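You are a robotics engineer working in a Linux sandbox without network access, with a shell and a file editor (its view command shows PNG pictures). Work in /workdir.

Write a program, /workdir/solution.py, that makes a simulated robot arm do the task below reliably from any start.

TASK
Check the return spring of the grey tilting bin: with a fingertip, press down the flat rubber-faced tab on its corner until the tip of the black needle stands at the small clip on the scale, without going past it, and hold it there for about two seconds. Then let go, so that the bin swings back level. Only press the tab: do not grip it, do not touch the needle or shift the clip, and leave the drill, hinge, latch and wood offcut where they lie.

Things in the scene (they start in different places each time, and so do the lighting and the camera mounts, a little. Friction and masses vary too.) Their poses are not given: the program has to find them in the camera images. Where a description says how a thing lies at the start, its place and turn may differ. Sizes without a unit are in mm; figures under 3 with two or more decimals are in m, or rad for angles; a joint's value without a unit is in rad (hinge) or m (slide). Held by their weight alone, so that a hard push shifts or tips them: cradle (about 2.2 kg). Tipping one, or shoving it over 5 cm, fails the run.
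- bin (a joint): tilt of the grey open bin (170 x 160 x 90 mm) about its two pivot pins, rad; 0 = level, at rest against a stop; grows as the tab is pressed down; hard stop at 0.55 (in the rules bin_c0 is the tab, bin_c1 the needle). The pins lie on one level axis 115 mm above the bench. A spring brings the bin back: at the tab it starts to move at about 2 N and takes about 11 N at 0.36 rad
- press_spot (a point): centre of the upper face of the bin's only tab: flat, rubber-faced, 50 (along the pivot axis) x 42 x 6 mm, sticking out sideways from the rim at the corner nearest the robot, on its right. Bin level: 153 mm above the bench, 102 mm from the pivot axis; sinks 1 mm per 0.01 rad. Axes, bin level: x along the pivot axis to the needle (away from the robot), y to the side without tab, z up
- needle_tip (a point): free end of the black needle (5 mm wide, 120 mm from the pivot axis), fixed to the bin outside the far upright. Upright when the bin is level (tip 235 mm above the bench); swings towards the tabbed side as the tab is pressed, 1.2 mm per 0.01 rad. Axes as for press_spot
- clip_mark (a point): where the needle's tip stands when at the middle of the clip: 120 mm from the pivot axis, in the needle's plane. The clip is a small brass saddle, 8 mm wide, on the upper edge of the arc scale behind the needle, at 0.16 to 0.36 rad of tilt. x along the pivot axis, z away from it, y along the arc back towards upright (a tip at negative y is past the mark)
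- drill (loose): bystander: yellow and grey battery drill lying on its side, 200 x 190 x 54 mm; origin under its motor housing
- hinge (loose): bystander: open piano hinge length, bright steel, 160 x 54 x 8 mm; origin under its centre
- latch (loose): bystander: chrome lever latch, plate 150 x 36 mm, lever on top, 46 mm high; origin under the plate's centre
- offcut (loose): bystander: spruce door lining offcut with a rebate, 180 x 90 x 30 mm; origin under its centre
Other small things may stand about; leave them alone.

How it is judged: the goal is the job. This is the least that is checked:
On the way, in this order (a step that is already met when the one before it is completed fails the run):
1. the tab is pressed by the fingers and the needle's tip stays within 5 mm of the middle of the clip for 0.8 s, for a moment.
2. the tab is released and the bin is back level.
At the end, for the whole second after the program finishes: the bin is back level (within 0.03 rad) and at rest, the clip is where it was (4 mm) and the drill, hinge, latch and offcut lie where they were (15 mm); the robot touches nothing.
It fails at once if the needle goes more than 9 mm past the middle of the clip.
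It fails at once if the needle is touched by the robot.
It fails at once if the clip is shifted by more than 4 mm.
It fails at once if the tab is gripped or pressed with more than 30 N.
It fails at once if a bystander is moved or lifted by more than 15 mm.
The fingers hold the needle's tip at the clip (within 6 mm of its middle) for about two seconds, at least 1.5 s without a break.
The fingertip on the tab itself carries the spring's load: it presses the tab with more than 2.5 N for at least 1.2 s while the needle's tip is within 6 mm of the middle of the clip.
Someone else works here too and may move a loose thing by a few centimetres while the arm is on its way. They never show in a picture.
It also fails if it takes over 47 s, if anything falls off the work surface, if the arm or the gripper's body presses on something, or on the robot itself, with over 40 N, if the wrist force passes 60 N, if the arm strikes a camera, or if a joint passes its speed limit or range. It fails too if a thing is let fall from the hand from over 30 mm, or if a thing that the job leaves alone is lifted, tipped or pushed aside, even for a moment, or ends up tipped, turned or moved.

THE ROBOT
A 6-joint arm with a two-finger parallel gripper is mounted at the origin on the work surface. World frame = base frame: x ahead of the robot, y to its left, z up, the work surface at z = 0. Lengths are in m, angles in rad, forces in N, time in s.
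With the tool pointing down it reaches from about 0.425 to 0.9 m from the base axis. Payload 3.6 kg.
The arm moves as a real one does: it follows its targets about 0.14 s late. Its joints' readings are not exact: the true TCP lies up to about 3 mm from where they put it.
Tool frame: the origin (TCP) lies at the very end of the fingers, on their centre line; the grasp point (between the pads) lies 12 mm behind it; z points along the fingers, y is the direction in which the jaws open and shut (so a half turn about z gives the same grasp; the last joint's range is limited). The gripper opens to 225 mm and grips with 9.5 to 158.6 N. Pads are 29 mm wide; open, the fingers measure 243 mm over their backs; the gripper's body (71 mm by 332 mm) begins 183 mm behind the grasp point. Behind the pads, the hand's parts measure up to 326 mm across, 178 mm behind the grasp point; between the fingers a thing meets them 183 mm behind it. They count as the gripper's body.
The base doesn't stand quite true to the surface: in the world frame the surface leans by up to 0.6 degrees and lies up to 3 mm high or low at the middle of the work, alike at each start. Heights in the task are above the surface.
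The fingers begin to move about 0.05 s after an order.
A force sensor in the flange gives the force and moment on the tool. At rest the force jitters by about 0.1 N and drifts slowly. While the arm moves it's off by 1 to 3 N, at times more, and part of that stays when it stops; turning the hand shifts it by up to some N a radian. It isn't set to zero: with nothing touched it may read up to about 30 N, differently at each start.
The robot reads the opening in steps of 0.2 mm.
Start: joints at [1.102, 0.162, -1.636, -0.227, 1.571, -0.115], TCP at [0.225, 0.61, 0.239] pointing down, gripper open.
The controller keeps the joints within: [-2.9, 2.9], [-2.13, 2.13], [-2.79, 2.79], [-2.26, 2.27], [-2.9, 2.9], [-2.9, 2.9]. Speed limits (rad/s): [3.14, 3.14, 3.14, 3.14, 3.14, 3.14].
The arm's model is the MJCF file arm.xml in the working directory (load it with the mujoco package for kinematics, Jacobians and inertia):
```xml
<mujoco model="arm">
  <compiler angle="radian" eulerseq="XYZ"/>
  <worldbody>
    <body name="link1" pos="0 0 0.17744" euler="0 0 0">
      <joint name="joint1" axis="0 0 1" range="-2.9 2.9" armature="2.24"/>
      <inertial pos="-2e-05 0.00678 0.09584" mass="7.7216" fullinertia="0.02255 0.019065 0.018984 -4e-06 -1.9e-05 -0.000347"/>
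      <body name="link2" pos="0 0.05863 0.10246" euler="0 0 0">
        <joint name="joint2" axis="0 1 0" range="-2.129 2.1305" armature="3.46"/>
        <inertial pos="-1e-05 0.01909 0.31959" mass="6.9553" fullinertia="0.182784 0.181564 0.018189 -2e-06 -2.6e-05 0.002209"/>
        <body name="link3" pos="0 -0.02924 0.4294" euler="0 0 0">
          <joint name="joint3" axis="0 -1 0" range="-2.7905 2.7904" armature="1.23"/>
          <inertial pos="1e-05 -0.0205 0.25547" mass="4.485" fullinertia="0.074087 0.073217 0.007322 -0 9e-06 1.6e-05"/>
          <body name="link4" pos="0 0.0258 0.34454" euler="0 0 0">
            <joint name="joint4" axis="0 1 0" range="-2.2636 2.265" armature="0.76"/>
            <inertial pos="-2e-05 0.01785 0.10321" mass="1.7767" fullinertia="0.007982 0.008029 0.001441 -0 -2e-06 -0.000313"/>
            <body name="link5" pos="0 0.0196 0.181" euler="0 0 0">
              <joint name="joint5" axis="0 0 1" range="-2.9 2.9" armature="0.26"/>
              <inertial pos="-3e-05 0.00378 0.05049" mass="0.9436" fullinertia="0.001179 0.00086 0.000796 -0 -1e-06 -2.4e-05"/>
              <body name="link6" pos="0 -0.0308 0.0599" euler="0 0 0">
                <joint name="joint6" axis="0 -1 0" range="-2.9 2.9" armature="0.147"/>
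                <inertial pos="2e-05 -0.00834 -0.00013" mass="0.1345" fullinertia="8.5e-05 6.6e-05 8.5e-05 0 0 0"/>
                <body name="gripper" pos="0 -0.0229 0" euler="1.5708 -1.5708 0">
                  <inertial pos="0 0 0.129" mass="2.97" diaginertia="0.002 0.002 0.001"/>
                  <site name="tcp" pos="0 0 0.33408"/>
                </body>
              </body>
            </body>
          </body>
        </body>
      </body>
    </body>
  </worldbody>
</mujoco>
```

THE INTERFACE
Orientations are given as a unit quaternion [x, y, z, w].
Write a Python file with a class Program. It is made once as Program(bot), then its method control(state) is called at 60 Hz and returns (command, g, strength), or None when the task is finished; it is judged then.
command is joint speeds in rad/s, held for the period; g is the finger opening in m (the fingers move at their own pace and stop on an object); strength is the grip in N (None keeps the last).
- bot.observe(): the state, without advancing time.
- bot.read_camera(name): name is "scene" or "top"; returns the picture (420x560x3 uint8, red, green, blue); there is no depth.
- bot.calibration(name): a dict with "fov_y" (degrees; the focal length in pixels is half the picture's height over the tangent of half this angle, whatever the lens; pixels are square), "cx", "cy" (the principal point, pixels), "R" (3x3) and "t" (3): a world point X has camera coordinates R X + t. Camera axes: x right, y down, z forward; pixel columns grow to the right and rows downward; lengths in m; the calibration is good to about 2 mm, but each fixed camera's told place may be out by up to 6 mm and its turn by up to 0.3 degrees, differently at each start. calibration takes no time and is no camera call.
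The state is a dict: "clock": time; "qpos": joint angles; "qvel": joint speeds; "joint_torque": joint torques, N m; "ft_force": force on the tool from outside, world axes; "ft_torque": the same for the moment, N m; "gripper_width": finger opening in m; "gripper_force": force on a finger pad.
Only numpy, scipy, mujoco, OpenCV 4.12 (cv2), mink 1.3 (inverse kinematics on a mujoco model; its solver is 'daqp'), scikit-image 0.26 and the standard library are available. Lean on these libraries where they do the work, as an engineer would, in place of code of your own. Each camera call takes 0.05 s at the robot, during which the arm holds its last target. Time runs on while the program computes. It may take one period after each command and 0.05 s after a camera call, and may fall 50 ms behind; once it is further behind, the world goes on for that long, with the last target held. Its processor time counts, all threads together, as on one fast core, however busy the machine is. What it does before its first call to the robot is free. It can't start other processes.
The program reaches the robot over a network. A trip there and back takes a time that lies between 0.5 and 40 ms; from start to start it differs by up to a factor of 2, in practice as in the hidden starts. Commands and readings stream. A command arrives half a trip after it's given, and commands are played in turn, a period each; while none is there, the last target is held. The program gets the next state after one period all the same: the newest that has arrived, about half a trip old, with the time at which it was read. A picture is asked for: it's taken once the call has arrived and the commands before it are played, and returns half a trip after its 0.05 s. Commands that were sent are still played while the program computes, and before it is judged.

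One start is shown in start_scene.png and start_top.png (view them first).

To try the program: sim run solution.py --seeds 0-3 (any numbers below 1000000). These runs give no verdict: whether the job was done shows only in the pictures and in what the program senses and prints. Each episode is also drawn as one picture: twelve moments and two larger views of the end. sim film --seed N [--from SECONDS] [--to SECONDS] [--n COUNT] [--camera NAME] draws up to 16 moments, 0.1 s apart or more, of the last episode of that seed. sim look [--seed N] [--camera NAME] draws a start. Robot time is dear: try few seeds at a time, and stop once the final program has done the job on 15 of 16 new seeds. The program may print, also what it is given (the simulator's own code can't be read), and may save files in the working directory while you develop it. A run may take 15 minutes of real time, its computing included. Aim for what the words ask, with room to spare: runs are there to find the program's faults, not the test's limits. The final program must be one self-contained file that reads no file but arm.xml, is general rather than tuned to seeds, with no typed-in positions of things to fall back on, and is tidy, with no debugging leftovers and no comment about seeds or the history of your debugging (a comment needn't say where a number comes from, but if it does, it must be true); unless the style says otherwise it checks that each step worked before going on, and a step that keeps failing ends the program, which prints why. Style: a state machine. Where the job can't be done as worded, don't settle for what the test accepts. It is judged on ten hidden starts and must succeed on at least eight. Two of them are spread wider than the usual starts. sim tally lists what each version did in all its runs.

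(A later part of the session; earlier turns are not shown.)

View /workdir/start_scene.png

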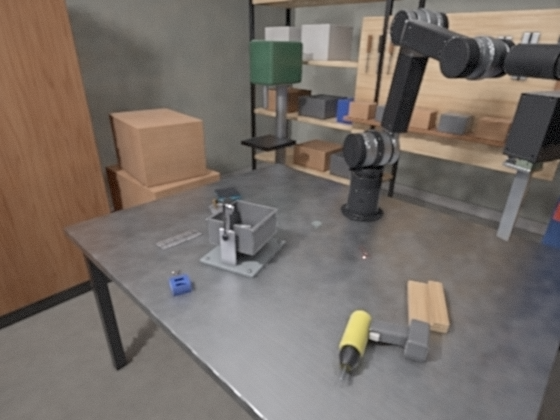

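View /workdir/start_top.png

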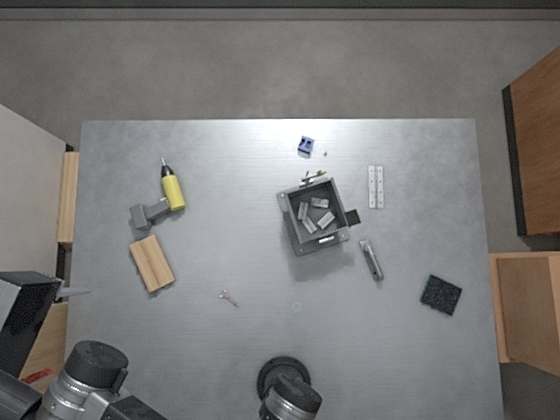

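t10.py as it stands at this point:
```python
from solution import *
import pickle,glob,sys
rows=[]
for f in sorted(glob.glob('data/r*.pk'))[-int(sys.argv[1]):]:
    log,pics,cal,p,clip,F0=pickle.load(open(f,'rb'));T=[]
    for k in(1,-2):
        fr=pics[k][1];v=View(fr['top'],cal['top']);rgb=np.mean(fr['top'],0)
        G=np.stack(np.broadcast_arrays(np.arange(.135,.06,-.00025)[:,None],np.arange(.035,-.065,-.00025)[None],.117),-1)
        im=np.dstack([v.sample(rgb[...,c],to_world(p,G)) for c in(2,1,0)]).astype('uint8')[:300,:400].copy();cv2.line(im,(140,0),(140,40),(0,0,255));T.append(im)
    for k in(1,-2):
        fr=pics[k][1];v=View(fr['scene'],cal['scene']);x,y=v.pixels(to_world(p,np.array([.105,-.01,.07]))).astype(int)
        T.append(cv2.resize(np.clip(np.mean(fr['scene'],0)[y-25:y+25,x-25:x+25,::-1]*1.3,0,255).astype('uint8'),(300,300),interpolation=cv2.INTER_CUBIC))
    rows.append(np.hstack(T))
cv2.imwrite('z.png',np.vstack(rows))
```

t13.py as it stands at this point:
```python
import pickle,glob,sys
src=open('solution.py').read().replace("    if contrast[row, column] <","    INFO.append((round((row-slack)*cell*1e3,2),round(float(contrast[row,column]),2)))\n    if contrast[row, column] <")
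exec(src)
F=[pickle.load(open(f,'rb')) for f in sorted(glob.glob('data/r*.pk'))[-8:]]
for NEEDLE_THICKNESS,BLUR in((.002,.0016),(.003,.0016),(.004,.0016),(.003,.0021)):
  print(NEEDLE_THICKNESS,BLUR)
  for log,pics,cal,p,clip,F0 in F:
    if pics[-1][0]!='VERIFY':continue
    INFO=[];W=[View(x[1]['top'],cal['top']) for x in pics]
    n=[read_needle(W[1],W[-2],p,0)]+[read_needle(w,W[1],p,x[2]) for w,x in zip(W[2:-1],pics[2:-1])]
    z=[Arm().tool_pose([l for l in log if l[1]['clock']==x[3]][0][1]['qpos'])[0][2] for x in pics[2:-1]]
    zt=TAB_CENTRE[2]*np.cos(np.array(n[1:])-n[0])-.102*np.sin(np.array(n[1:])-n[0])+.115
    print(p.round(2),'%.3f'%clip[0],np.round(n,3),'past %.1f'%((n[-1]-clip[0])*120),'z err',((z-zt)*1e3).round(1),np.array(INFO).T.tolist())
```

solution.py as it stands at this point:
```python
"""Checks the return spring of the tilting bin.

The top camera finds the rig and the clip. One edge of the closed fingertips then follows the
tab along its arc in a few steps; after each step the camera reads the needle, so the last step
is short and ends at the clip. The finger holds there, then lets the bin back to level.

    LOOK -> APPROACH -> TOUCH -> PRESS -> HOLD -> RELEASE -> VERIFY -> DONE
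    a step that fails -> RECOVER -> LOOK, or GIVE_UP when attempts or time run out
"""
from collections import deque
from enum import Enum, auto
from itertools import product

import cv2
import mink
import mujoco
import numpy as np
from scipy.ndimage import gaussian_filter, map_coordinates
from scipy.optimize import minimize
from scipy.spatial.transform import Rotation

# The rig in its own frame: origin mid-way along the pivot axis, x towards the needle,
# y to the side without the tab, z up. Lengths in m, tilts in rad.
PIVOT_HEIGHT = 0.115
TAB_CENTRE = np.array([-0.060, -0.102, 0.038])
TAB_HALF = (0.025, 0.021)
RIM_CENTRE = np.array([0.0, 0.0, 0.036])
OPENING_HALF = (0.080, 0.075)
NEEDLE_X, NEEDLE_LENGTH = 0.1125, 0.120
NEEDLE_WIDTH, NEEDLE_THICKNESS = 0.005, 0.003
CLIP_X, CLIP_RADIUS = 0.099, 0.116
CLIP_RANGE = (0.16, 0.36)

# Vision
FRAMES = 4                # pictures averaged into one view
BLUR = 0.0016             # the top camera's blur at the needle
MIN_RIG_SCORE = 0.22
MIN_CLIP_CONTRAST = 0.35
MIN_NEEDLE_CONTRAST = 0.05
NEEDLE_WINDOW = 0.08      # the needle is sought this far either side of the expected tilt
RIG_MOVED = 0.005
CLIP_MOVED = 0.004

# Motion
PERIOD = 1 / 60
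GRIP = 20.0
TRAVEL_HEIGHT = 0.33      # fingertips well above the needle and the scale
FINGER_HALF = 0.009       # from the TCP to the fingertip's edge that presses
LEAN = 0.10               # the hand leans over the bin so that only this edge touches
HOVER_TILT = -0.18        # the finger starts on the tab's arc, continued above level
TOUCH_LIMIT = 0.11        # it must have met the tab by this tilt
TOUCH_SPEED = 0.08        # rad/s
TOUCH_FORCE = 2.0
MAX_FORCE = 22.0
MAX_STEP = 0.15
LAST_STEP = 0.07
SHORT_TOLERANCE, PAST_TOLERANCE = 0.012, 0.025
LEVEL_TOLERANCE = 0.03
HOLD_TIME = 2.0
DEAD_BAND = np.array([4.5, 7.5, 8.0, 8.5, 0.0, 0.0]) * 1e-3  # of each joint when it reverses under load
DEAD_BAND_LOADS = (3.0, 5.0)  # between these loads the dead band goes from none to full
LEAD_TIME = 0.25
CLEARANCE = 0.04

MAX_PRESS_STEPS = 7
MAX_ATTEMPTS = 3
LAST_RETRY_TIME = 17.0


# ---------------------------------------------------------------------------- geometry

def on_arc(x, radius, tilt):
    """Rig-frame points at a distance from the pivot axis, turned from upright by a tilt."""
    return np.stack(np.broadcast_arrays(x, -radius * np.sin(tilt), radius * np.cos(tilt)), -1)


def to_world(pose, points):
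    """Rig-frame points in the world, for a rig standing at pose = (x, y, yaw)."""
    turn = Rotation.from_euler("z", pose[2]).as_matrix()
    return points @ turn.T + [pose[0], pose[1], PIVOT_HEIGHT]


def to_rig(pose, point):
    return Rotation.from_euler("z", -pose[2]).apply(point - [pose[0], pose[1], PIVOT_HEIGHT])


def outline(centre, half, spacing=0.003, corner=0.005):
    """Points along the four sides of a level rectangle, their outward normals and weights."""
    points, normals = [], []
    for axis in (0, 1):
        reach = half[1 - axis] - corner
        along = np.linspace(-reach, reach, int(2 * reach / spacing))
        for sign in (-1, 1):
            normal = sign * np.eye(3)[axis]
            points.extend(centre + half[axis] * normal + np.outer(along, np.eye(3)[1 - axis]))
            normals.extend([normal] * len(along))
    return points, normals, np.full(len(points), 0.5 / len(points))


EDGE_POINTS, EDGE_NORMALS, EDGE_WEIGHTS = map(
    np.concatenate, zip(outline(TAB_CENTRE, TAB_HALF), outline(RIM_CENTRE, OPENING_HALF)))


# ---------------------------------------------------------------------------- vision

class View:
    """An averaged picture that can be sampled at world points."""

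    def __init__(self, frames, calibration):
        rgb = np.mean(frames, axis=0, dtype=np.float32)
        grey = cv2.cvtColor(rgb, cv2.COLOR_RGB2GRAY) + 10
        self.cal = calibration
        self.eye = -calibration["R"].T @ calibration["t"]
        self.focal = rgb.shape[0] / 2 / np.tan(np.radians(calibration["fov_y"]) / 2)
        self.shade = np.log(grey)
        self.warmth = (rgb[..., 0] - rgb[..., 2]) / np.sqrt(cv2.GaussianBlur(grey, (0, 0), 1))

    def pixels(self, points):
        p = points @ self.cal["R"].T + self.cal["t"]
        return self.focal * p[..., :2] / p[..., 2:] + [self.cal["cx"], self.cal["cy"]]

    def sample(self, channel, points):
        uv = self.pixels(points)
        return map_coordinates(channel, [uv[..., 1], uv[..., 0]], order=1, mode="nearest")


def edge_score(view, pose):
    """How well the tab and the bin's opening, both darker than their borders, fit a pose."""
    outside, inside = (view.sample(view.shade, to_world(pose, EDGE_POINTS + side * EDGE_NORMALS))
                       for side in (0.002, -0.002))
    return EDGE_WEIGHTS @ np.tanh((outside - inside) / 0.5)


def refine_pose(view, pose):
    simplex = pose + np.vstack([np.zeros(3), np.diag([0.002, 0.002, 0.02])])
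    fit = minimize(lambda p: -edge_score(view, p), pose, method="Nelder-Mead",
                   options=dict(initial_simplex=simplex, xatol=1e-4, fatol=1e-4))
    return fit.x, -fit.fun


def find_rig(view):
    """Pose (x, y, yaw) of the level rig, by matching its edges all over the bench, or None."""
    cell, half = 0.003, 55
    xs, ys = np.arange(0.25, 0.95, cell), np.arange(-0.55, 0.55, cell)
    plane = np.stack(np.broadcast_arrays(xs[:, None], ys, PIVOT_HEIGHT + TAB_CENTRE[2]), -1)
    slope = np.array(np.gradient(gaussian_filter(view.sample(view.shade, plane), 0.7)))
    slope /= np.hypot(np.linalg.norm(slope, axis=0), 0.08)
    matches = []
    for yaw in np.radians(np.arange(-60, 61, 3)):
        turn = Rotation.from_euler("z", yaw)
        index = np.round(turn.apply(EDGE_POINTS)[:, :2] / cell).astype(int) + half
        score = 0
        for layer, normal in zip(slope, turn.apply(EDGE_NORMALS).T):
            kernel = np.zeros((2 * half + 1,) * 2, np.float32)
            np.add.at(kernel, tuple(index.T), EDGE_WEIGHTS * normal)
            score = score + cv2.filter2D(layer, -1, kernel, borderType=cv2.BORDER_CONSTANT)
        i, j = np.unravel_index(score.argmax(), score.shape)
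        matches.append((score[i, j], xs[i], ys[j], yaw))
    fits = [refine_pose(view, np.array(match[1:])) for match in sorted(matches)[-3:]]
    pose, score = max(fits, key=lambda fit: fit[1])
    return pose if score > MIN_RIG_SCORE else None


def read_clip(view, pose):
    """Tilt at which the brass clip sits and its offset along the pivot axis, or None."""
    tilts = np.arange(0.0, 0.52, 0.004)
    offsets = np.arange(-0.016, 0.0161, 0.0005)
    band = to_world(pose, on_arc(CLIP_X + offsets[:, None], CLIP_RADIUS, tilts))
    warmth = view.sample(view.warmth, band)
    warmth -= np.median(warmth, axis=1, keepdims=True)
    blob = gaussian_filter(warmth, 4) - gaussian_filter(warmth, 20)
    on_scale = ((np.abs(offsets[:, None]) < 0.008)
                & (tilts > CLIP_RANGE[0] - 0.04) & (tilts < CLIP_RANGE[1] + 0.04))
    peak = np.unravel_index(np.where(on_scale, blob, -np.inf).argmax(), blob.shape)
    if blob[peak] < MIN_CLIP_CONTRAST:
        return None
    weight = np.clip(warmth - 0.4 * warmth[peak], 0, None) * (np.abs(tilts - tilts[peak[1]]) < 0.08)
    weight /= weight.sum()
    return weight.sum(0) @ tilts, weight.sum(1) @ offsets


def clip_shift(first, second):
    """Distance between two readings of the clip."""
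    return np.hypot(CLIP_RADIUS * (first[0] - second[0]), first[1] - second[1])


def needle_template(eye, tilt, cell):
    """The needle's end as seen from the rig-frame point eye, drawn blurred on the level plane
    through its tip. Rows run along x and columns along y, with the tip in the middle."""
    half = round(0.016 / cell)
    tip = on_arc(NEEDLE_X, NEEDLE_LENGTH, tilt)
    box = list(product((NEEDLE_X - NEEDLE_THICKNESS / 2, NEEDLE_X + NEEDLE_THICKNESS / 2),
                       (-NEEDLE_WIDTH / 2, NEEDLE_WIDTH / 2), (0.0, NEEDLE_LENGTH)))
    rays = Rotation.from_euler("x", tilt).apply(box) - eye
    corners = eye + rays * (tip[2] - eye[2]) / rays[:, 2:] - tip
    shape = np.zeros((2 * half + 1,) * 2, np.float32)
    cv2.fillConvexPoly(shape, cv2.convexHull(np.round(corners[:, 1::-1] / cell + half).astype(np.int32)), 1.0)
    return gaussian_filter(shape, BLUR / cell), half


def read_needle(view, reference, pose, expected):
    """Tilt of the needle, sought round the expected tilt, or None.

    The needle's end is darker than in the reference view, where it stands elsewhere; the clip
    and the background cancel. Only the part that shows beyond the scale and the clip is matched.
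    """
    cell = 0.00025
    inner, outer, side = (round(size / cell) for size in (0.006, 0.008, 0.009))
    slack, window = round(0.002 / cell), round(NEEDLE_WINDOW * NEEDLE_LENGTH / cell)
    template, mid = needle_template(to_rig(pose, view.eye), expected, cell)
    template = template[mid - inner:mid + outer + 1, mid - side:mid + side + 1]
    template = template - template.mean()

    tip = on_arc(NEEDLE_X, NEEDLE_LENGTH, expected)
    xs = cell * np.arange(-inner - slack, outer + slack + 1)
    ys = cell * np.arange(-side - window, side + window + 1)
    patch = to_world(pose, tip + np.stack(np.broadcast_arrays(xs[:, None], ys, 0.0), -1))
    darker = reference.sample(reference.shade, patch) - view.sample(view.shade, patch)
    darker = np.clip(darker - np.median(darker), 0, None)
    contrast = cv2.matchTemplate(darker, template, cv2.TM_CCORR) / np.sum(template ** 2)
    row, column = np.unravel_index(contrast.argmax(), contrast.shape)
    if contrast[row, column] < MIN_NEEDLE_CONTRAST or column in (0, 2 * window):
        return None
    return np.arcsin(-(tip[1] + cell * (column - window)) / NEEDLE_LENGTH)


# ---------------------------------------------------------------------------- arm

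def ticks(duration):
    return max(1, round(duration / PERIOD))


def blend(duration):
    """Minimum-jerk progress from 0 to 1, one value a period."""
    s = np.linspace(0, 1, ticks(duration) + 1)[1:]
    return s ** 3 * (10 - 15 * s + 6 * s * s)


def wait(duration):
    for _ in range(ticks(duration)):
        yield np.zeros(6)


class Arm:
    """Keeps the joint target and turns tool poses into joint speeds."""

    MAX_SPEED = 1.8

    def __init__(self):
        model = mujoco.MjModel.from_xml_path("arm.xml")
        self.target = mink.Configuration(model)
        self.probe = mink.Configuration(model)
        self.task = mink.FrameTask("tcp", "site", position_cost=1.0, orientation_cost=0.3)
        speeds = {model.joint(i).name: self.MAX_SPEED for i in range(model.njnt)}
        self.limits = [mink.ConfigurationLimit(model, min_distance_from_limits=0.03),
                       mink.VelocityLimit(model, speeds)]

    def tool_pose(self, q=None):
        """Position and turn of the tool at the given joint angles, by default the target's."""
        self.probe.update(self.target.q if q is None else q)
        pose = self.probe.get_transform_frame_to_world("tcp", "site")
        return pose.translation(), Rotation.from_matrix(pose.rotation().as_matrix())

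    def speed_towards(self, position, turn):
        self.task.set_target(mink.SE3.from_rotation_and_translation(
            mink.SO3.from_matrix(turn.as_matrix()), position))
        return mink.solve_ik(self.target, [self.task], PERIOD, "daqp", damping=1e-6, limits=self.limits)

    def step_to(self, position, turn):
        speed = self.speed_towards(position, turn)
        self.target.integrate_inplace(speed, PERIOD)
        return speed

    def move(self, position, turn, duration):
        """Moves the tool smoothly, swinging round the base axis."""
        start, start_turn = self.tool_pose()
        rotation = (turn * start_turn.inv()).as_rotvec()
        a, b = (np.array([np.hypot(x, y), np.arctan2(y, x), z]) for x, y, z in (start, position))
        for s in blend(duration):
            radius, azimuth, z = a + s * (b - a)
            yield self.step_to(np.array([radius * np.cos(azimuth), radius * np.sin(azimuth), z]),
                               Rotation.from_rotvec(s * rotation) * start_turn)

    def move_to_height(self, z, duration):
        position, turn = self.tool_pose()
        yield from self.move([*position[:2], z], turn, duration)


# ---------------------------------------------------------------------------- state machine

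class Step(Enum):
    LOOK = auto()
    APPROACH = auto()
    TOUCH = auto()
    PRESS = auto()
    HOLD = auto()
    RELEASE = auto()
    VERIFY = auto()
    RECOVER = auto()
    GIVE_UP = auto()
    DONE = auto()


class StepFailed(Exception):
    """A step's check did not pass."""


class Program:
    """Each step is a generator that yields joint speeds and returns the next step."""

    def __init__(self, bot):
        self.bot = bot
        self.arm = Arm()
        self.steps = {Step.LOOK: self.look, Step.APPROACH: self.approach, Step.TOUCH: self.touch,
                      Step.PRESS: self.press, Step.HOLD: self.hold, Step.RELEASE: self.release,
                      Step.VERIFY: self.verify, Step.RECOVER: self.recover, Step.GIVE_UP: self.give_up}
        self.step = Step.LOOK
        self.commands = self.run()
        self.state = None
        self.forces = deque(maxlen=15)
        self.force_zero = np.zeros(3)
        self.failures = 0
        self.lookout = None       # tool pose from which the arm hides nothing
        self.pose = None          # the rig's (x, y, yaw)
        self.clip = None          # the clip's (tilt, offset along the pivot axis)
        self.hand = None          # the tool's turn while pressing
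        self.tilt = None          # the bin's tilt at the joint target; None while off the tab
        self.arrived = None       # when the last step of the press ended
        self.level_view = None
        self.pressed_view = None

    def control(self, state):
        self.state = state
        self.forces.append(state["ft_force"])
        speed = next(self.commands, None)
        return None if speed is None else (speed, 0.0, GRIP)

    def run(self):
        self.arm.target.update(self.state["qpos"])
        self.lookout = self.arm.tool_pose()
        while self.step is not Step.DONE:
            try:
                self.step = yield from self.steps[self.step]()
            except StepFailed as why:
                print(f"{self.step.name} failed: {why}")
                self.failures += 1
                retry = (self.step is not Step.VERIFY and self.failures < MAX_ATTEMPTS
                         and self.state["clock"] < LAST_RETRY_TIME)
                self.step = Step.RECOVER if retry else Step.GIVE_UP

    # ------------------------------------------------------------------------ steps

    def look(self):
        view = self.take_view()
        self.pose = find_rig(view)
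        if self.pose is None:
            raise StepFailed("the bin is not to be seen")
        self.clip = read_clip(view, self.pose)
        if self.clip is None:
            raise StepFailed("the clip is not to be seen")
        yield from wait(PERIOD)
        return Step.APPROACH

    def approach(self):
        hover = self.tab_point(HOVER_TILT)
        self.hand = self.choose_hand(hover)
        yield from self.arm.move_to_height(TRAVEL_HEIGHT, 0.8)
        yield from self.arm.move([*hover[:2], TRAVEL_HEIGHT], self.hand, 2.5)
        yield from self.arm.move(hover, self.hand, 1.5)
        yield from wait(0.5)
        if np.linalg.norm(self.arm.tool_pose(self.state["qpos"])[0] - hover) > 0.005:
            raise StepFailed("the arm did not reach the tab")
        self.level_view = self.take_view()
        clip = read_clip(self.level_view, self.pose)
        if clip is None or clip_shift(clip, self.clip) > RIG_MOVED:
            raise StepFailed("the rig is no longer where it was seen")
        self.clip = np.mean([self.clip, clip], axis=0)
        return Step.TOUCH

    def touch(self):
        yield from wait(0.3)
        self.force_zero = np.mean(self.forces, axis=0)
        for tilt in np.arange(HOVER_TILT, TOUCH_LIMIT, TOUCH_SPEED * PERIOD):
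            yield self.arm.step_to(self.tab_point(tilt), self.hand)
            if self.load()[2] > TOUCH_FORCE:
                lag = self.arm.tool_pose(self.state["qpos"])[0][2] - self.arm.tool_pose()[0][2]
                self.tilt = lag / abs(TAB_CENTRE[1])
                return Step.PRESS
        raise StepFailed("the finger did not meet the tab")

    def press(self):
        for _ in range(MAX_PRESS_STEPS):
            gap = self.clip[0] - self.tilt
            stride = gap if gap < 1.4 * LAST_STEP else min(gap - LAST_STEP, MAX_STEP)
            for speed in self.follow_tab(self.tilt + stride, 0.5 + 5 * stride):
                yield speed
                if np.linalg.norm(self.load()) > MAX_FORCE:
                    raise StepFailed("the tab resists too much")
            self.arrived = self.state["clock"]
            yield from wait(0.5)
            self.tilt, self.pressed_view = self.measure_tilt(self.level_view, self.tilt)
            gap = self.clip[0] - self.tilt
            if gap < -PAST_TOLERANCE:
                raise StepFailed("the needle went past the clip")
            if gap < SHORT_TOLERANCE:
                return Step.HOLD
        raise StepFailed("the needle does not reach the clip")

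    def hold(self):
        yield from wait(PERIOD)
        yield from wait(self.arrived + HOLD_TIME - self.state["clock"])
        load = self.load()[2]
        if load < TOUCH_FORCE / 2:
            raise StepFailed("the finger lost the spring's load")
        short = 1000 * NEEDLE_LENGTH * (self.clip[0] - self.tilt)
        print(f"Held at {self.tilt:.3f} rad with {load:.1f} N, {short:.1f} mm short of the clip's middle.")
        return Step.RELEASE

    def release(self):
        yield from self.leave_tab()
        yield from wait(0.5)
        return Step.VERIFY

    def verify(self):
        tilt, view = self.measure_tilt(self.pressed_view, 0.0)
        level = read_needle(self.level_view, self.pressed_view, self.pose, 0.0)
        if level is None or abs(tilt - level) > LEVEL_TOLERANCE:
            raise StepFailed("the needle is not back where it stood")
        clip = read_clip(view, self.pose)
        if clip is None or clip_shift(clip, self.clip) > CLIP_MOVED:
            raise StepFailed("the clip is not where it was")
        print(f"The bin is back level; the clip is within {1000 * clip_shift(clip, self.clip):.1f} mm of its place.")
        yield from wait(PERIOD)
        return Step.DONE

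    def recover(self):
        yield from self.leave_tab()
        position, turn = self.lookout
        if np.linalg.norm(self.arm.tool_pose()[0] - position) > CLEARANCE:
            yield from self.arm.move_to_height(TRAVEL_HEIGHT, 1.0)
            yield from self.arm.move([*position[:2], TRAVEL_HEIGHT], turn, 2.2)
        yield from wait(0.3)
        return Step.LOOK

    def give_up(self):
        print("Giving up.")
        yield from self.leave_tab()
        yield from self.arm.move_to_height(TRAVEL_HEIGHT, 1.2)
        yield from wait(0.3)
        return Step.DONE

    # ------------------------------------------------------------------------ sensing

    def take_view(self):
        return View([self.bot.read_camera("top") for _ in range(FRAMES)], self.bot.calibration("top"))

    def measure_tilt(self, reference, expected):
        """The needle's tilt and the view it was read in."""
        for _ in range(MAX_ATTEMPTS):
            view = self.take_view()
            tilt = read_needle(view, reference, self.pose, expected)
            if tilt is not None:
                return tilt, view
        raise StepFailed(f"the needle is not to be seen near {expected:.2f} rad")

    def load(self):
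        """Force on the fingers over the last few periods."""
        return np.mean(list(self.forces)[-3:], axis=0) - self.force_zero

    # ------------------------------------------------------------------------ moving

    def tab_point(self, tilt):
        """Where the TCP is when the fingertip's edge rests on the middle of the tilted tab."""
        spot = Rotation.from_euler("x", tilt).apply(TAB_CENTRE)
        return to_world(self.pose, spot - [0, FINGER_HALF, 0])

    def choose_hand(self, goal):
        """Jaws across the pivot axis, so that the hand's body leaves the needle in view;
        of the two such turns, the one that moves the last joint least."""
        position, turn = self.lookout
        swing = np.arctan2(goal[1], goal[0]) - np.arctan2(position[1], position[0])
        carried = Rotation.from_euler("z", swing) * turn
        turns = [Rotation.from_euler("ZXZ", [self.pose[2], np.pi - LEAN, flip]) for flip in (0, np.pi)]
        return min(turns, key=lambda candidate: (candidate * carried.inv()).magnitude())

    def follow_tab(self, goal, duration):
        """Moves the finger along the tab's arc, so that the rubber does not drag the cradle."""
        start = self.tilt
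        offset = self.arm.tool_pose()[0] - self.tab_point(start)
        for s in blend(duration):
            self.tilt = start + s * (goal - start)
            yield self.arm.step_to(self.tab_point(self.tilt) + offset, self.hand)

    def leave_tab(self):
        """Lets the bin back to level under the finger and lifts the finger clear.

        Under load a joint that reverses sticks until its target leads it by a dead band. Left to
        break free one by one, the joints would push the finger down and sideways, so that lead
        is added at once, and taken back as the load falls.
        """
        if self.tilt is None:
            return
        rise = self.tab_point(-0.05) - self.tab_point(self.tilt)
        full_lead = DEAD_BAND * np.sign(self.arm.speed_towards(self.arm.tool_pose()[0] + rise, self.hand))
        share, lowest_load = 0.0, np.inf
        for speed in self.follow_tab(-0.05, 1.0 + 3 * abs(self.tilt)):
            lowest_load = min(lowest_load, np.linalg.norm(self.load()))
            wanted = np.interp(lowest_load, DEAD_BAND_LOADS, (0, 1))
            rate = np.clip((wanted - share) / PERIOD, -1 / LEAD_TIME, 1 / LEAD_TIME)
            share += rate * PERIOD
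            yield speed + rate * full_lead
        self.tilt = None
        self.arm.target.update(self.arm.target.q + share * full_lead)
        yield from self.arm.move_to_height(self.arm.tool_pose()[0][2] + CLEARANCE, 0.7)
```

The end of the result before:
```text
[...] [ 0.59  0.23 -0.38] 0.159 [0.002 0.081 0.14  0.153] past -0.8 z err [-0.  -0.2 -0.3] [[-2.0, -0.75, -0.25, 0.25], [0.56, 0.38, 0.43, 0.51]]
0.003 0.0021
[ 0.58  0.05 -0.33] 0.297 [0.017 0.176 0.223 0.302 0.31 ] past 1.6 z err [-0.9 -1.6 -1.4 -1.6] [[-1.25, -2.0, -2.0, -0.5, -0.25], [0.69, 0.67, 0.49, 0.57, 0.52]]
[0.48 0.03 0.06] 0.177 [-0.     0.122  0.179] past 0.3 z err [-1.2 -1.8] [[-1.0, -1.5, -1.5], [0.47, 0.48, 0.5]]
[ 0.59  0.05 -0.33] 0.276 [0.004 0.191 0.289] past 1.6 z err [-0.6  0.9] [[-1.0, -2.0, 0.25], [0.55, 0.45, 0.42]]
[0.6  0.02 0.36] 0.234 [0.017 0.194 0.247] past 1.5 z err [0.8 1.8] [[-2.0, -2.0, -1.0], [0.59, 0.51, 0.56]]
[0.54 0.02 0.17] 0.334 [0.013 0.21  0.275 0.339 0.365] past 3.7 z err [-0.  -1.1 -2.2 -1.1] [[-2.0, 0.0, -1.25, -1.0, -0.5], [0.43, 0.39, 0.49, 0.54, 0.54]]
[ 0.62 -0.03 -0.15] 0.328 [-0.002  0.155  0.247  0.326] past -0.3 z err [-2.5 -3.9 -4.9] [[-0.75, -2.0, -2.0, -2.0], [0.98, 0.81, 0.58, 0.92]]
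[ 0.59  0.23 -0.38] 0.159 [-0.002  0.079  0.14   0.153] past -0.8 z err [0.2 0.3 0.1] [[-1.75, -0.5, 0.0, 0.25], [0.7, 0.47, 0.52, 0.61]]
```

```bash
cd /workdir; python - <<'E'
s=open('solution.py').read()
def rep(a,b):
    global s
    assert a in s,a
    s=s.replace(a,b)
rep('''    darker = np.clip(darker - np.median(darker), 0, None)
    contrast = cv2.matchTemplate(darker, template, cv2.TM_CCORR) / np.sum(template ** 2)
    row, column = np.unravel_index(contrast.argmax(), contrast.shape)
    if contrast[row, column] < MIN_NEEDLE_CONTRAST or column in (0, 2 * window):
''','''    darker = np.clip(1 - np.exp(np.median(darker) - darker), 0, None)
    contrast = cv2.matchTemplate(darker, template, cv2.TM_CCORR) / np.sum(template ** 2)
    match = cv2.matchTemplate(darker, template, cv2.TM_CCOEFF_NORMED) * (contrast > MIN_NEEDLE_CONTRAST)
    row, column = np.unravel_index(match.argmax(), match.shape)
    if match[row, column] < MIN_NEEDLE_MATCH or column in (0, 2 * window):
''')
rep("MIN_NEEDLE_CONTRAST = 0.05","MIN_NEEDLE_CONTRAST = 0.05\nMIN_NEEDLE_MATCH = 0.5")
rep("round(0.002 / cell), round(NEEDLE","round(0.003 / cell), round(NEEDLE")
open('solution.py','w').write(s)
E
sed -i 's/    if contrast\[row, column\] </    if match[row, column] </g; s/round(float(contrast\[row,column\]),2)/round(float(match[row,column]),2)/' t13.py; python t13.py
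```

```text
0.002 0.0016
[ 0.58  0.05 -0.33] 0.297 [0.013 0.176 0.227 0.304 0.313] past 1.8 z err [-0.5 -0.7 -0.7 -0.9] [[0.5, 0.0, -0.25, 0.25, 0.25], [0.99, 0.98, 0.99, 0.98, 0.97]]
[0.48 0.03 0.06] 0.177 [-0.     0.126  0.188] past 1.3 z err [-0.8 -0.8] [[0.25, -0.25, -0.25], [0.99, 0.99, 0.99]]
[ 0.59  0.05 -0.33] 0.276 [0.002 0.201 0.292] past 1.8 z err [0.8 1.3] [[1.0, 1.25, 0.75], [0.99, 0.98, 0.98]]
[0.6  0.02 0.36] 0.234 [0.019 0.202 0.247] past 1.5 z err [1.5 1.5] [[-0.25, -0.25, -0.75], [0.99, 0.98, 0.97]]
[0.54 0.02 0.17] 0.334 [0.015 0.214 0.284 0.356 0.37 ] past 4.3 z err [ 0.2 -0.4 -0.5 -0.8] [[-1.25, 0.75, -0.25, 0.0, -0.25], [0.99, 0.98, 0.98, 0.99, 0.99]]
[ 0.62 -0.03 -0.15] 0.328 [-0.002  0.155  0.241  0.33 ] past 0.3 z err [-2.5 -4.6 -4.4] [[0.5, -1.5, -2.5, -0.75], [0.99, 0.99, 0.83, 0.92]]
[ 0.59  0.23 -0.38] 0.159 [-0.006  0.077  0.14   0.153] past -0.8 z err [0.4 0.7 0.6] [[-1.0, 0.25, 0.25, 0.75], [0.99, 0.97, 0.98, 0.99]]
0.003 0.0016
[ 0.58  0.05 -0.33] 0.297 [0.015 0.176 0.225 0.302 0.31 ] past 1.6 z err [-0.7 -1.1 -1.2 -1.4] [[0.0, -0.5, -0.75, 0.0, 0.0], [0.99, 0.98, 0.99, 0.98, 0.97]]
[0.48 0.03 0.06] 0.177 [-0.     0.124  0.185] past 1.0 z err [-1.  -1.1] [[-0.25, -0.75, -0.5], [0.99, 0.99, 0.99]]
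[ 0.59  0.05 -0.33] 0.276 [0.002 0.199 0.289] past 1.6 z err [0.6 1.1] [[0.5, 0.75, 0.5], [0.99, 0.98, 0.97]]
[0.6  0.02 0.36] 0.234 [0.019 0.2   0.247] past 1.5 z err [1.3 1.5] [[-0.75, -0.5, -1.0], [0.99, 0.98, 0.98]]
[0.54 0.02 0.17] 0.334 [0.013 0.212 0.282 0.356 0.37 ] past 4.3 z err [ 0.2 -0.4 -0.2 -0.6] [[-2.0, 0.5, -0.5, 0.0, -0.25], [0.99, 0.99, 0.98, 1.0, 0.99]]
[ 0.62 -0.03 -0.15] 0.328 [-0.002  0.155  0.241  0.328] past 0.0 z err [-2.5 -4.6 -4.7] [[0.0, -1.75, -2.75, -1.0], [0.99, 0.99, 0.83, 0.94]]
[ 0.59  0.23 -0.38] 0.159 [-0.004  0.079  0.14   0.153] past -0.8 z err [0.4 0.5 0.4] [[-1.25, 0.0, 0.0, 0.5], [0.99, 0.97, 0.98, 0.98]]
0.004 0.0016
[ 0.58  0.05 -0.33] 0.297 [0.015 0.176 0.225 0.302 0.308] past 1.3 z err [-0.7 -1.1 -1.2 -1.6] [[-0.25, -1.0, -1.0, -0.25, -0.25], [0.99, 0.99, 0.99, 0.98, 0.97]]
[0.48 0.03 0.06] 0.177 [0.002 0.124 0.185] past 1.0 z err [-1.2 -1.3] [[-0.75, -0.75, -0.75], [0.99, 0.99, 0.99]]
[ 0.59  0.05 -0.33] 0.276 [0.002 0.199 0.289] past 1.6 z err [0.6 1.1] [[0.25, 0.5, 0.25], [0.99, 0.98, 0.97]]
[0.6  0.02 0.36] 0.234 [0.019 0.2   0.245] past 1.3 z err [1.3 1.3] [[-1.0, -0.75, -1.25], [0.99, 0.98, 0.98]]
[0.54 0.02 0.17] 0.334 [0.013 0.21  0.282 0.354 0.365] past 3.7 z err [-0.  -0.4 -0.5 -1.1] [[-2.25, 0.25, -0.5, -0.25, -0.5], [0.99, 0.99, 0.99, 1.0, 0.99]]
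[ 0.62 -0.03 -0.15] 0.328 [-0.002  0.155  0.241  0.326] past -0.3 z err [-2.5 -4.6 -4.9] [[-0.25, -2.0, -2.75, -1.25], [0.99, 0.99, 0.84, 0.95]]
[ 0.59  0.23 -0.38] 0.159 [-0.004  0.079  0.14   0.153] past -0.8 z err [0.4 0.5 0.4] [[-1.5, -0.25, 0.0, 0.25], [0.99, 0.96, 0.97, 0.98]]
0.003 0.0021
[ 0.58  0.05 -0.33] 0.297 [0.013 0.176 0.227 0.304 0.31 ] past 1.6 z err [-0.5 -0.7 -0.7 -1.2] [[0.25, -0.75, -0.5, 0.0, 0.0], [0.99, 0.98, 0.99, 0.98, 0.96]]
[0.48 0.03 0.06] 0.177 [-0.     0.126  0.188] past 1.3 z err [-0.8 -0.8] [[-0.25, -0.5, -0.5], [0.99, 0.99, 0.99]]
[ 0.59  0.05 -0.33] 0.276 [0.002 0.199 0.292] past 1.8 z err [0.6 1.3] [[0.75, 0.75, 0.5], [0.98, 0.97, 0.97]]
[0.6  0.02 0.36] 0.234 [0.019 0.202 0.247] past 1.5 z err [1.5 1.5] [[-0.75, -0.25, -1.0], [0.99, 0.98, 0.97]]
[0.54 0.02 0.17] 0.334 [0.013 0.212 0.282 0.356 0.37 ] past 4.3 z err [ 0.2 -0.4 -0.2 -0.6] [[-1.75, 0.5, -0.5, 0.0, -0.25], [0.99, 0.99, 0.99, 1.0, 0.99]]
[ 0.62 -0.03 -0.15] 0.328 [-0.     0.155  0.241  0.328] past 0.0 z err [-2.7 -4.9 -4.9] [[0.25, -1.75, -2.75, -1.0], [0.99, 0.98, 0.82, 0.95]]
[ 0.59  0.23 -0.38] 0.159 [-0.006  0.077  0.14   0.151] past -1.0 z err [0.4 0.7 0.4] [[-1.25, 0.0, 0.25, 0.75], [0.99, 0.95, 0.98, 0.98]]
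```

```bash
cd /workdir; python - <<'E'
s=open('solution.py').read()
def rep(a,b):
    global s
    assert a in s,a
    s=s.replace(a,b)
rep("NEEDLE_THICKNESS = 0.005, 0.003","NEEDLE_THICKNESS = 0.005, 0.002")
rep("""FINGER_HALF = 0.009       # from the TCP to the fingertip's edge that presses
LEAN = 0.10               # the hand leans over the bin so that only this edge touches
""","""FINGER_HALF = 0.009       # from the TCP to the fingertip's edge that presses
FINGER_CORNER = 0.010     # shift along the pivot axis when only a corner of that edge presses
LEAN = 0.10               # the hand leans over the bin so that only this edge touches
BACK_LEANS = (0.0, 0.05, 0.10, 0.15, 0.20, 0.25)  # towards the robot, to keep the clip in view
WRIST_TOP = 0.44          # from the TCP to the top of the wrist
WRIST_CLEARANCE = 0.06    # from there to the camera's lines of sight
""")
rep("SHORT_TOLERANCE, PAST_TOLERANCE = 0.012, 0.025","AIM_SHORT = 0.006         # the last step aims just before the clip's middle\nSHORT_TOLERANCE, PAST_TOLERANCE = 0.018, 0.033")
rep("stride = gap if gap <","stride = gap - AIM_SHORT if gap <")
rep("""        self.hand = None          # the tool's turn while pressing
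""","""        self.hand = None          # the tool's turn while pressing
        self.fingertip = None     # from the point of contact to the TCP, in the rig's frame
""")
rep("""            raise StepFailed("the clip is not to be seen")
""","""            raise StepFailed("the clip is not to be seen")
        self.plan_hand(view.eye)
""")
rep("""        self.hand = self.choose_hand(hover)
""","")
a=s.index("    def tab_point");b=s.index("    def follow_tab")
s=s[:a]+'''    def tab_point(self, tilt):
        """Where the TCP is when the fingertip rests on the middle of the tilted tab."""
        return to_world(self.pose, Rotation.from_euler("x", tilt).apply(TAB_CENTRE) + self.fingertip)

    def plan_hand(self, eye):
        """Chooses the hand's turn so that the camera at eye keeps the needle and the clip in view.

        The jaws lie across the pivot axis, and the hand leans back as far as its wrist must.
        Of the two turns that do this, the one that moves the last joint least is taken.
        """
        sights = to_world(self.pose, on_arc(CLIP_X, CLIP_RADIUS, np.linspace(0, self.clip[0] + 0.1, 8))) - eye
        sights /= np.linalg.norm(sights, axis=1, keepdims=True)
        for back in BACK_LEANS:
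            hand = Rotation.from_euler("ZYX", [self.pose[2], -back, np.pi - LEAN])
            self.fingertip = np.array([FINGER_CORNER if back else 0.0, -FINGER_HALF, 0.0])
            wrist = self.tab_point(HOVER_TILT) - hand.apply([0, 0, WRIST_TOP])
            if np.linalg.norm(np.cross(sights, wrist - eye), axis=1).min() > WRIST_CLEARANCE:
                break
        position, turn = self.lookout
        swing = np.arctan2(wrist[1], wrist[0]) - np.arctan2(position[1], position[0])
        carried = Rotation.from_euler("z", swing) * turn
        self.hand = min((hand, hand * Rotation.from_euler("z", np.pi)),
                        key=lambda candidate: (candidate * carried.inv()).magnitude())

'''+s[b:]
open('solution.py','w').write(s)
E
cat > t14.py <<'E'
from solution import *
import pickle,glob
P=Program(None);P.arm.target.update(np.array([1.102,0.162,-1.636,-0.227,1.571,-0.115]));P.lookout=P.arm.tool_pose();q0=P.arm.target.q.copy()
for x in(.42,.55,.70):
 for y in(-.2,.05,.32):
  o=[]
  for yaw in(-.6,0,.6):
    P.pose=np.array([x,y,yaw]);P.clip=(.34,0);P.plan_hand(np.array([.4,.015,1.3]));P.arm.target.update(q0);h=P.tab_point(HOVER_TILT);P.tilt=HOVER_TILT
    V=list(P.arm.move_to_height(.33,.8))+list(P.arm.move([*h[:2],.33],P.hand,2.5))+list(P.arm.move(h,P.hand,1.5))+list(P.follow_tab(.36,2))
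    q=P.arm.target.q;o.append('back %.2f err %.1f vmax %.1f q3 %.2f q6 %.2f'%(-P.hand.apply([0,0,-1])@[np.cos(yaw),np.sin(yaw),0],1e3*np.linalg.norm(P.arm.tool_pose()[0]-P.tab_point(.36)),np.abs(V).max(),q[2],q[5]))
  print(x,y,' | '.join(o))
E
python t14.py; cat solution.py dev_tail.py > dev.py; for s in 41 26 116 195 137; do sim run dev.py --seeds $s | grep -v -e drawn -e ' run$' -e printed; done; python t10.py 5; cp z.png z2.png; python chk.py 5; sim tally | tail -3
```

View /workdir/z2.png

```text
0.42 -0.2 back 0.00 err 0.0 vmax 1.4 q3 -2.48 q6 -0.21 | back 0.00 err 0.0 vmax 1.4 q3 -2.40 q6 -0.83 | back -0.00 err 0.0 vmax 1.4 q3 -2.28 q6 -1.37
0.42 0.05 back 0.00 err 0.0 vmax 0.9 q3 -2.54 q6 0.43 | back 0.00 err 0.0 vmax 1.0 q3 -2.54 q6 -0.29 | back -0.00 err 0.0 vmax 1.0 q3 -2.48 q6 -0.90
0.42 0.32 back 0.00 err 0.0 vmax 1.0 q3 -2.35 q6 1.15 | back 0.00 err 0.0 vmax 0.6 q3 -2.39 q6 0.42 | back -0.00 err 0.0 vmax 0.6 q3 -2.35 q6 -0.27
0.55 -0.2 back 0.00 err 0.0 vmax 1.3 q3 -2.24 q6 -0.02 | back 0.00 err 0.0 vmax 1.3 q3 -2.14 q6 -0.65 | back -0.00 err 0.0 vmax 1.3 q3 -1.99 q6 -1.22
0.55 0.05 back 0.00 err 0.0 vmax 0.9 q3 -2.34 q6 0.48 | back 0.00 err 0.0 vmax 1.0 q3 -2.30 q6 -0.21 | back -0.00 err 0.0 vmax 1.0 q3 -2.19 q6 -0.83
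0.55 0.32 back 0.00 err 0.0 vmax 0.9 q3 -2.14 q6 1.03 | back 0.00 err 0.0 vmax 0.6 q3 -2.15 q6 0.32 | back 0.15 err 0.0 vmax 0.6 q3 -2.24 q6 -0.37
0.7 -0.2 back 0.20 err 0.0 vmax 1.2 q3 -2.13 q6 0.13 | back 0.00 err 0.0 vmax 1.2 q3 -1.75 q6 -0.52 | back -0.00 err 0.0 vmax 1.2 q3 -1.57 q6 -1.11
0.7 0.05 back 0.10 err 0.0 vmax 0.9 q3 -2.08 q6 0.53 | back 0.15 err 0.0 vmax 0.9 q3 -2.10 q6 -0.17 | back -0.00 err 0.0 vmax 0.9 q3 -1.76 q6 -0.78
0.7 0.32 back 0.00 err 0.0 vmax 0.8 q3 -1.79 q6 0.94 | back 0.10 err 0.0 vmax 0.6 q3 -1.89 q6 0.26 | back 0.25 err 0.0 vmax 0.7 q3 -1.96 q6 -0.43
seed 41: ran (20.76 s, 0.4 s of it while the program computed)
  peaks (forces smoothed over 0.04 s; joint_speed as a share of its limit): {'wrist_N': 11.36, 'joint_speed': 0.27}
    exp 0.167 got 0.159 clip 0.328 [-1.9  0.6  5.9]
    exp 0.258 got 0.258 clip 0.328 [-4.   1.1  8. ]
    exp 0.322 got 0.324 clip 0.328 [-4.7  1.  10.3]
    Held at 0.324 rad with 10.3 N, 0.5 mm short of the clip's middle.
    exp 0.000 got -0.006 clip 0.328 [-0.5 -0.  -0.7]
    The bin is back level; the clip is within 0.1 mm of its place.
    [0.616 0.142 0.251]
seed 26: ran (21.28 s, 0.35 s of it while the program computed)
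  peaks (forces smoothed over 0.04 s; joint_speed as a share of its limit): {'wrist_N': 10.64, 'joint_speed': 0.32}
    exp 0.168 got 0.216 clip 0.334 [-3.1  3.5  5.8]
    exp 0.264 got 0.260 clip 0.334 [-3.2  2.5  7.5]
    exp 0.328 got 0.333 clip 0.334 [-3.7  2.1  8.5]
    Held at 0.333 rad with 8.4 N, 0.2 mm short of the clip's middle.
    exp 0.000 got 0.015 clip 0.334 [-0.2  0.  -1.3]
    The bin is back level; the clip is within 0.8 mm of its place.
    [0.544 0.021 0.17 ]
seed 116: ran (18.74 s, 0.3 s of it while the program computed)
  peaks (forces smoothed over 0.04 s; joint_speed as a share of its limit): {'wrist_N': 9.37, 'joint_speed': 0.23}
    exp 0.167 got 0.178 clip 0.270 [-2.7 -0.2  6.7]
    exp 0.264 got 0.271 clip 0.270 [-3.6 -1.5  8.4]
    Held at 0.271 rad with 8.2 N, -0.1 mm short of the clip's middle.
    exp 0.000 got 0.002 clip 0.270 [0.2 0.4 0. ]
    The bin is back level; the clip is within 0.1 mm of its place.
    [0.539 0.23  0.36 ]
seed 195: ran (20.97 s, 0.38 s of it while the program computed)
  peaks (forces smoothed over 0.04 s; joint_speed as a share of its limit): {'wrist_N': 8.59, 'joint_speed': 0.4}
    exp 0.167 got 0.193 clip 0.275 [-0.2  2.7  5.6]
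    exp 0.269 got 0.256 clip 0.275 [-0.8  2.6  7.9]
    exp 0.269 got 0.273 clip 0.275 [-1.7  0.7  8. ]
    Held at 0.273 rad with 8.0 N, 0.2 mm short of the clip's middle.
    exp 0.000 got 0.017 clip 0.275 [ 0.7 -0.4 -0.5]
    The bin is back level; the clip is within 0.2 mm of its place.
    [ 0.469 -0.124 -0.161]
seed 137: ran (18.89 s, 0.36 s of it while the program computed)
  peaks (forces smoothed over 0.04 s; joint_speed as a share of its limit): {'wrist_N': 8.71, 'joint_speed': 0.32}
    exp 0.167 got 0.158 clip 0.245 [-2.   0.2  6.4]
    exp 0.239 got 0.236 clip 0.245 [-2.9  1.2  8.7]
    Held at 0.236 rad with 8.7 N, 1.0 mm short of the clip's middle.
    exp 0.000 got -0.002 clip 0.245 [ 0.8 -0.6  0.2]
    The bin is back level; the clip is within 0.0 mm of its place.
    [ 0.641 -0.018  0.091]
[0.62 0.14 0.25] clip 0.328 dx -0.5 top: n0 -0.006 past -0.5 travel 0.330| tan 0.63 scene: n0 0.030 (0.11) past -2.2 (0.15) travel 0.280 [-1.5  1.9]
[0.54 0.02 0.17] clip 0.334 dx -0.4 top: n0 0.013 past -0.3 travel 0.320| tan 0.79 scene: n0 0.042 (0.16) past -1.2 (0.21) travel 0.282 [-1.   6.1]
[0.54 0.23 0.36] clip 0.270 dx -1.0 top: n0 0.004 past 0.0 travel 0.266| tan 0.30 scene: n0 0.010 (-0.03) past -3.1 (0.04) travel 0.234 [-0.2  2.5]
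[ 0.47 -0.12 -0.16] clip 0.275 dx -1.1 top: n0 0.015 past 0.0 travel 0.260| tan 1.79 scene: n0 -0.026 (0.09) past -7.9 (0.09) travel 0.235 [-0.6  0.4]
[ 0.64 -0.02  0.09] clip 0.245 dx -4.2 top: n0 -0.002 past -0.8 travel 0.240| tan 1.19 scene: n0 -0.010 (0.20) past -5.5 (0.16) travel 0.209 [-1.5  2.1]
version 6, dev.py: 4 runs, on seeds 26-28,41; peak wrist force 12 N, highest fall 0 mm, largest shift of a thing to be left alone 1 mm
version 7, dev.py: 5 runs, on seeds 26,41,116,137,195; peak wrist force 11 N, highest fall 0 mm, largest shift of a thing to be left alone 0 mm
The program as it stands hasn't run.
```

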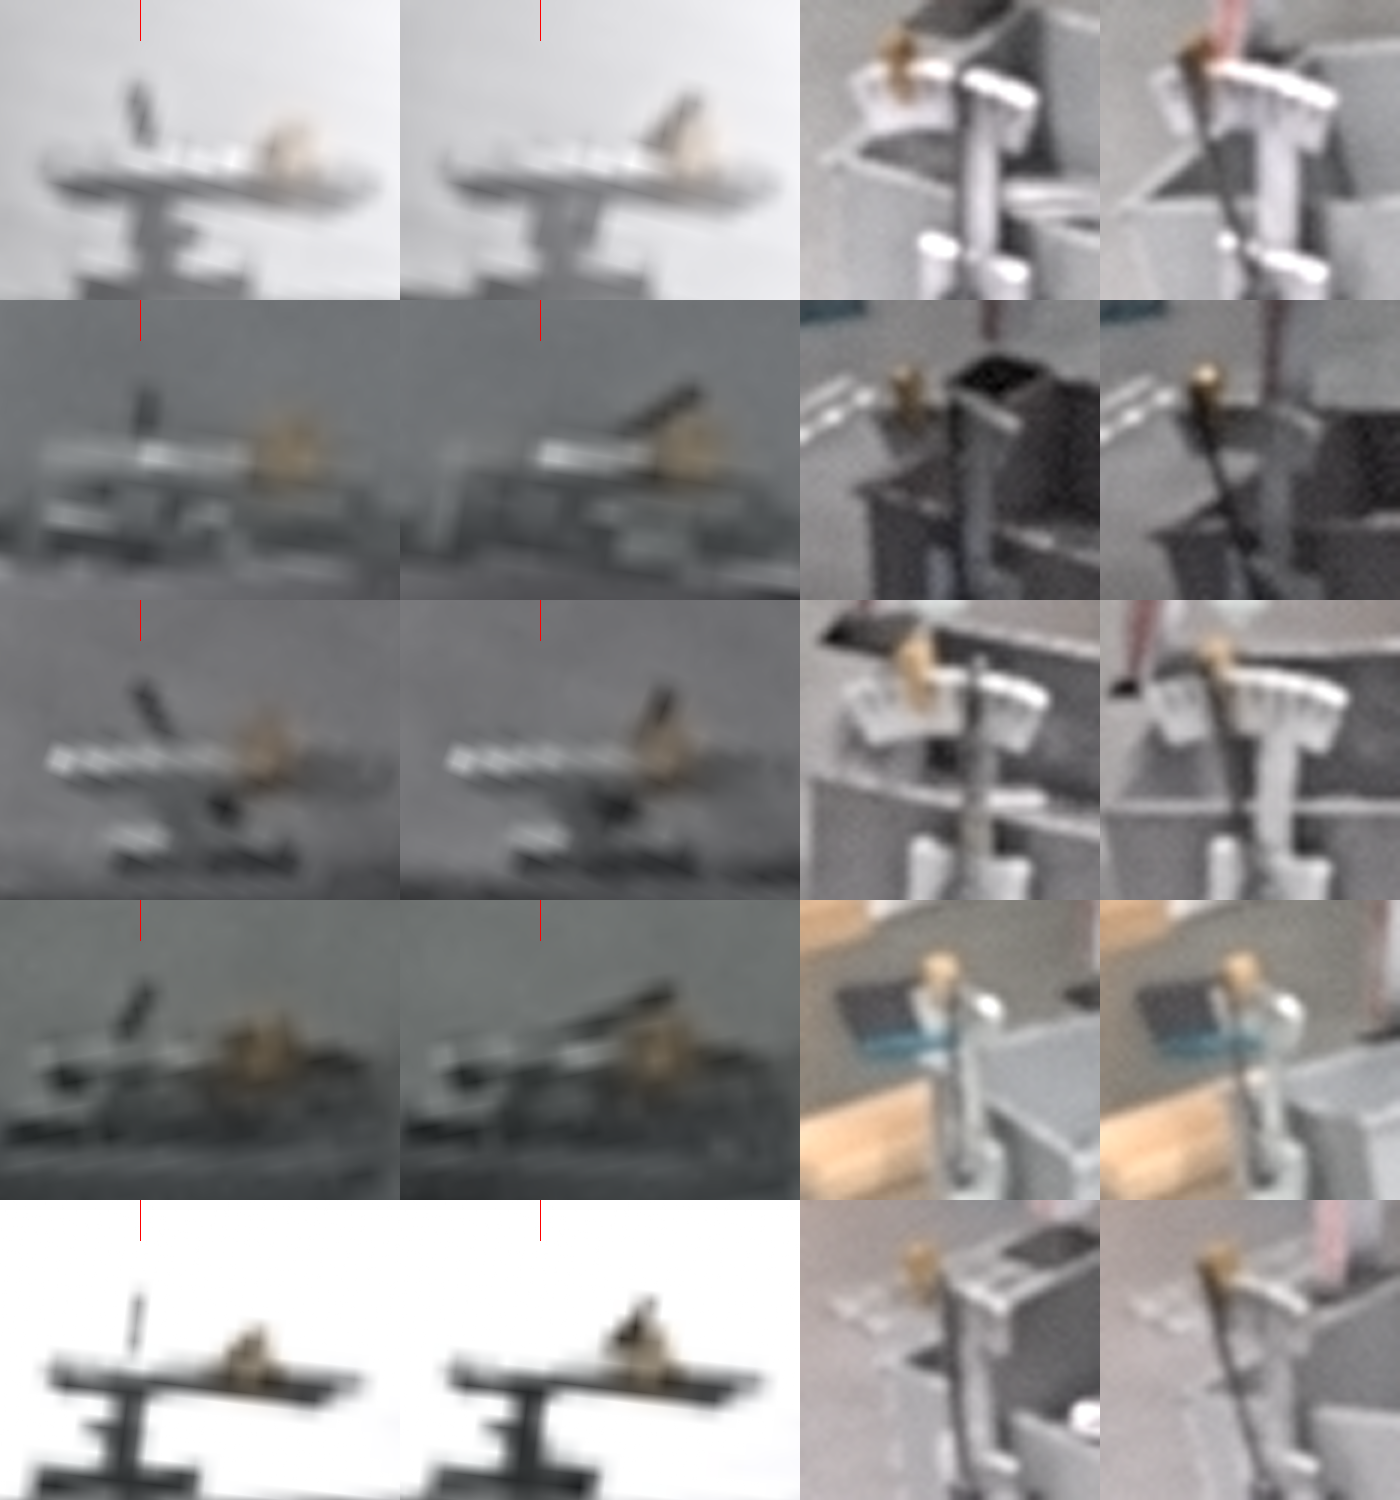

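```bash
cd /workdir; cat > t15.py <<'E'
from solution import *
import pickle,glob
np.set_printoptions(linewidth=220,suppress=True);arm=Arm()
for f in sorted(glob.glob('data/r*.pk'))[-12:]:
    log,pics,cal,p,clip,F0=pickle.load(open(f,'rb'))
    if pics[-1][0]!='VERIFY':continue
    W=[View(x[1]['top'],cal['top']) for x in pics];n0=read_needle(W[1],W[-2],p,0);n1=read_needle(W[2],W[1],p,pics[2][2])
    i=[l[0] for l in log].index('PRESS');j=[l[0] for l in log].index('TOUCH')+18;F=np.convolve([l[1]['ft_force'][2]-F0[2] for l in log],np.ones(3)/3,'full')
    t0=log[i][3];true=n1-n0-(pics[2][2]-t0);nom=(.153-arm.tool_pose(log[i][2])[0][2])/.102
    print(p.round(2),'est %.3f nominal %.3f true %.3f'%(t0,nom,true),'free %.1f %.1f'%(F[j:i-35].min(),F[j:i-35].max()),F[i-40:i+9:4].round(1))
E
python t15.py
```

```text
[0.48 0.03 0.06] est 0.017 nominal 0.048 true 0.035 free -0.7 0.5 [-0.2 -0.5 -0.3 -0.5 -0.3 -0.2  1.1  1.6  1.6  1.6  2.   2.2  2. ]
[ 0.59  0.05 -0.33] est 0.017 nominal 0.048 true 0.049 free -1.0 0.4 [-0.6 -0.6 -0.6 -0.6 -0.8 -0.1  1.1  1.6  1.9  1.9  2.1  2.7  2.2]
[0.6  0.02 0.36] est 0.018 nominal 0.031 true 0.037 free -0.3 0.6 [ 0.1  0.   0.2  0.4 -0.  -0.2 -0.1  0.1  0.3  1.7  2.   1.9  1.9]
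[0.54 0.02 0.17] est 0.018 nominal 0.054 true 0.050 free -1.0 0.8 [-0.5 -0.3 -0.3 -0.6 -0.4  1.1  1.6  1.8  1.6  1.8  2.   2.2  2. ]
[ 0.62 -0.03 -0.15] est 0.018 nominal 0.036 true 0.007 free -1.0 0.5 [-0.6 -1.  -0.9 -0.9 -0.8 -0.5 -0.6 -0.3  0.5  1.6  2.1  2.4  2.2]
[ 0.59  0.23 -0.38] est 0.018 nominal 0.012 true 0.011 free -0.6 0.9 [-0.4 -0.4 -0.3 -0.5 -0.6 -0.3 -0.4 -0.2 -0.1 -0.4  2.1  2.   1.6]
[0.62 0.14 0.25] est 0.017 nominal 0.007 true 0.015 free -0.6 0.9 [-0.3 -0.6 -0.1 -0.2  0.  -0.1  0.   0.2  0.1  0.3  2.   2.4  2.3]
[0.54 0.02 0.17] est 0.018 nominal 0.059 true 0.054 free -1.0 0.6 [-0.5 -0.4 -0.4 -0.6  1.1  1.2  1.7  1.9  1.6  1.9  2.1  2.3  2.1]
[0.54 0.23 0.36] est 0.017 nominal 0.009 true 0.024 free -0.4 0.9 [0.4 0.4 0.2 0.3 0.5 0.4 0.7 0.5 0.3 0.5 2.1 2.3 2.5]
[ 0.47 -0.12 -0.16] est 0.017 nominal 0.052 true 0.028 free -0.2 0.7 [ 0.2  0.2  0.   0.3 -0.1  0.3  0.1  1.6  1.5  1.6  2.1  2.1  2.2]
[ 0.64 -0.02  0.09] est 0.017 nominal 0.024 true 0.010 free -0.0 1.0 [0.4 0.4 0.1 0.3 0.4 0.8 0.9 0.7 1.  1.5 2.1 2.7 2.2]
```

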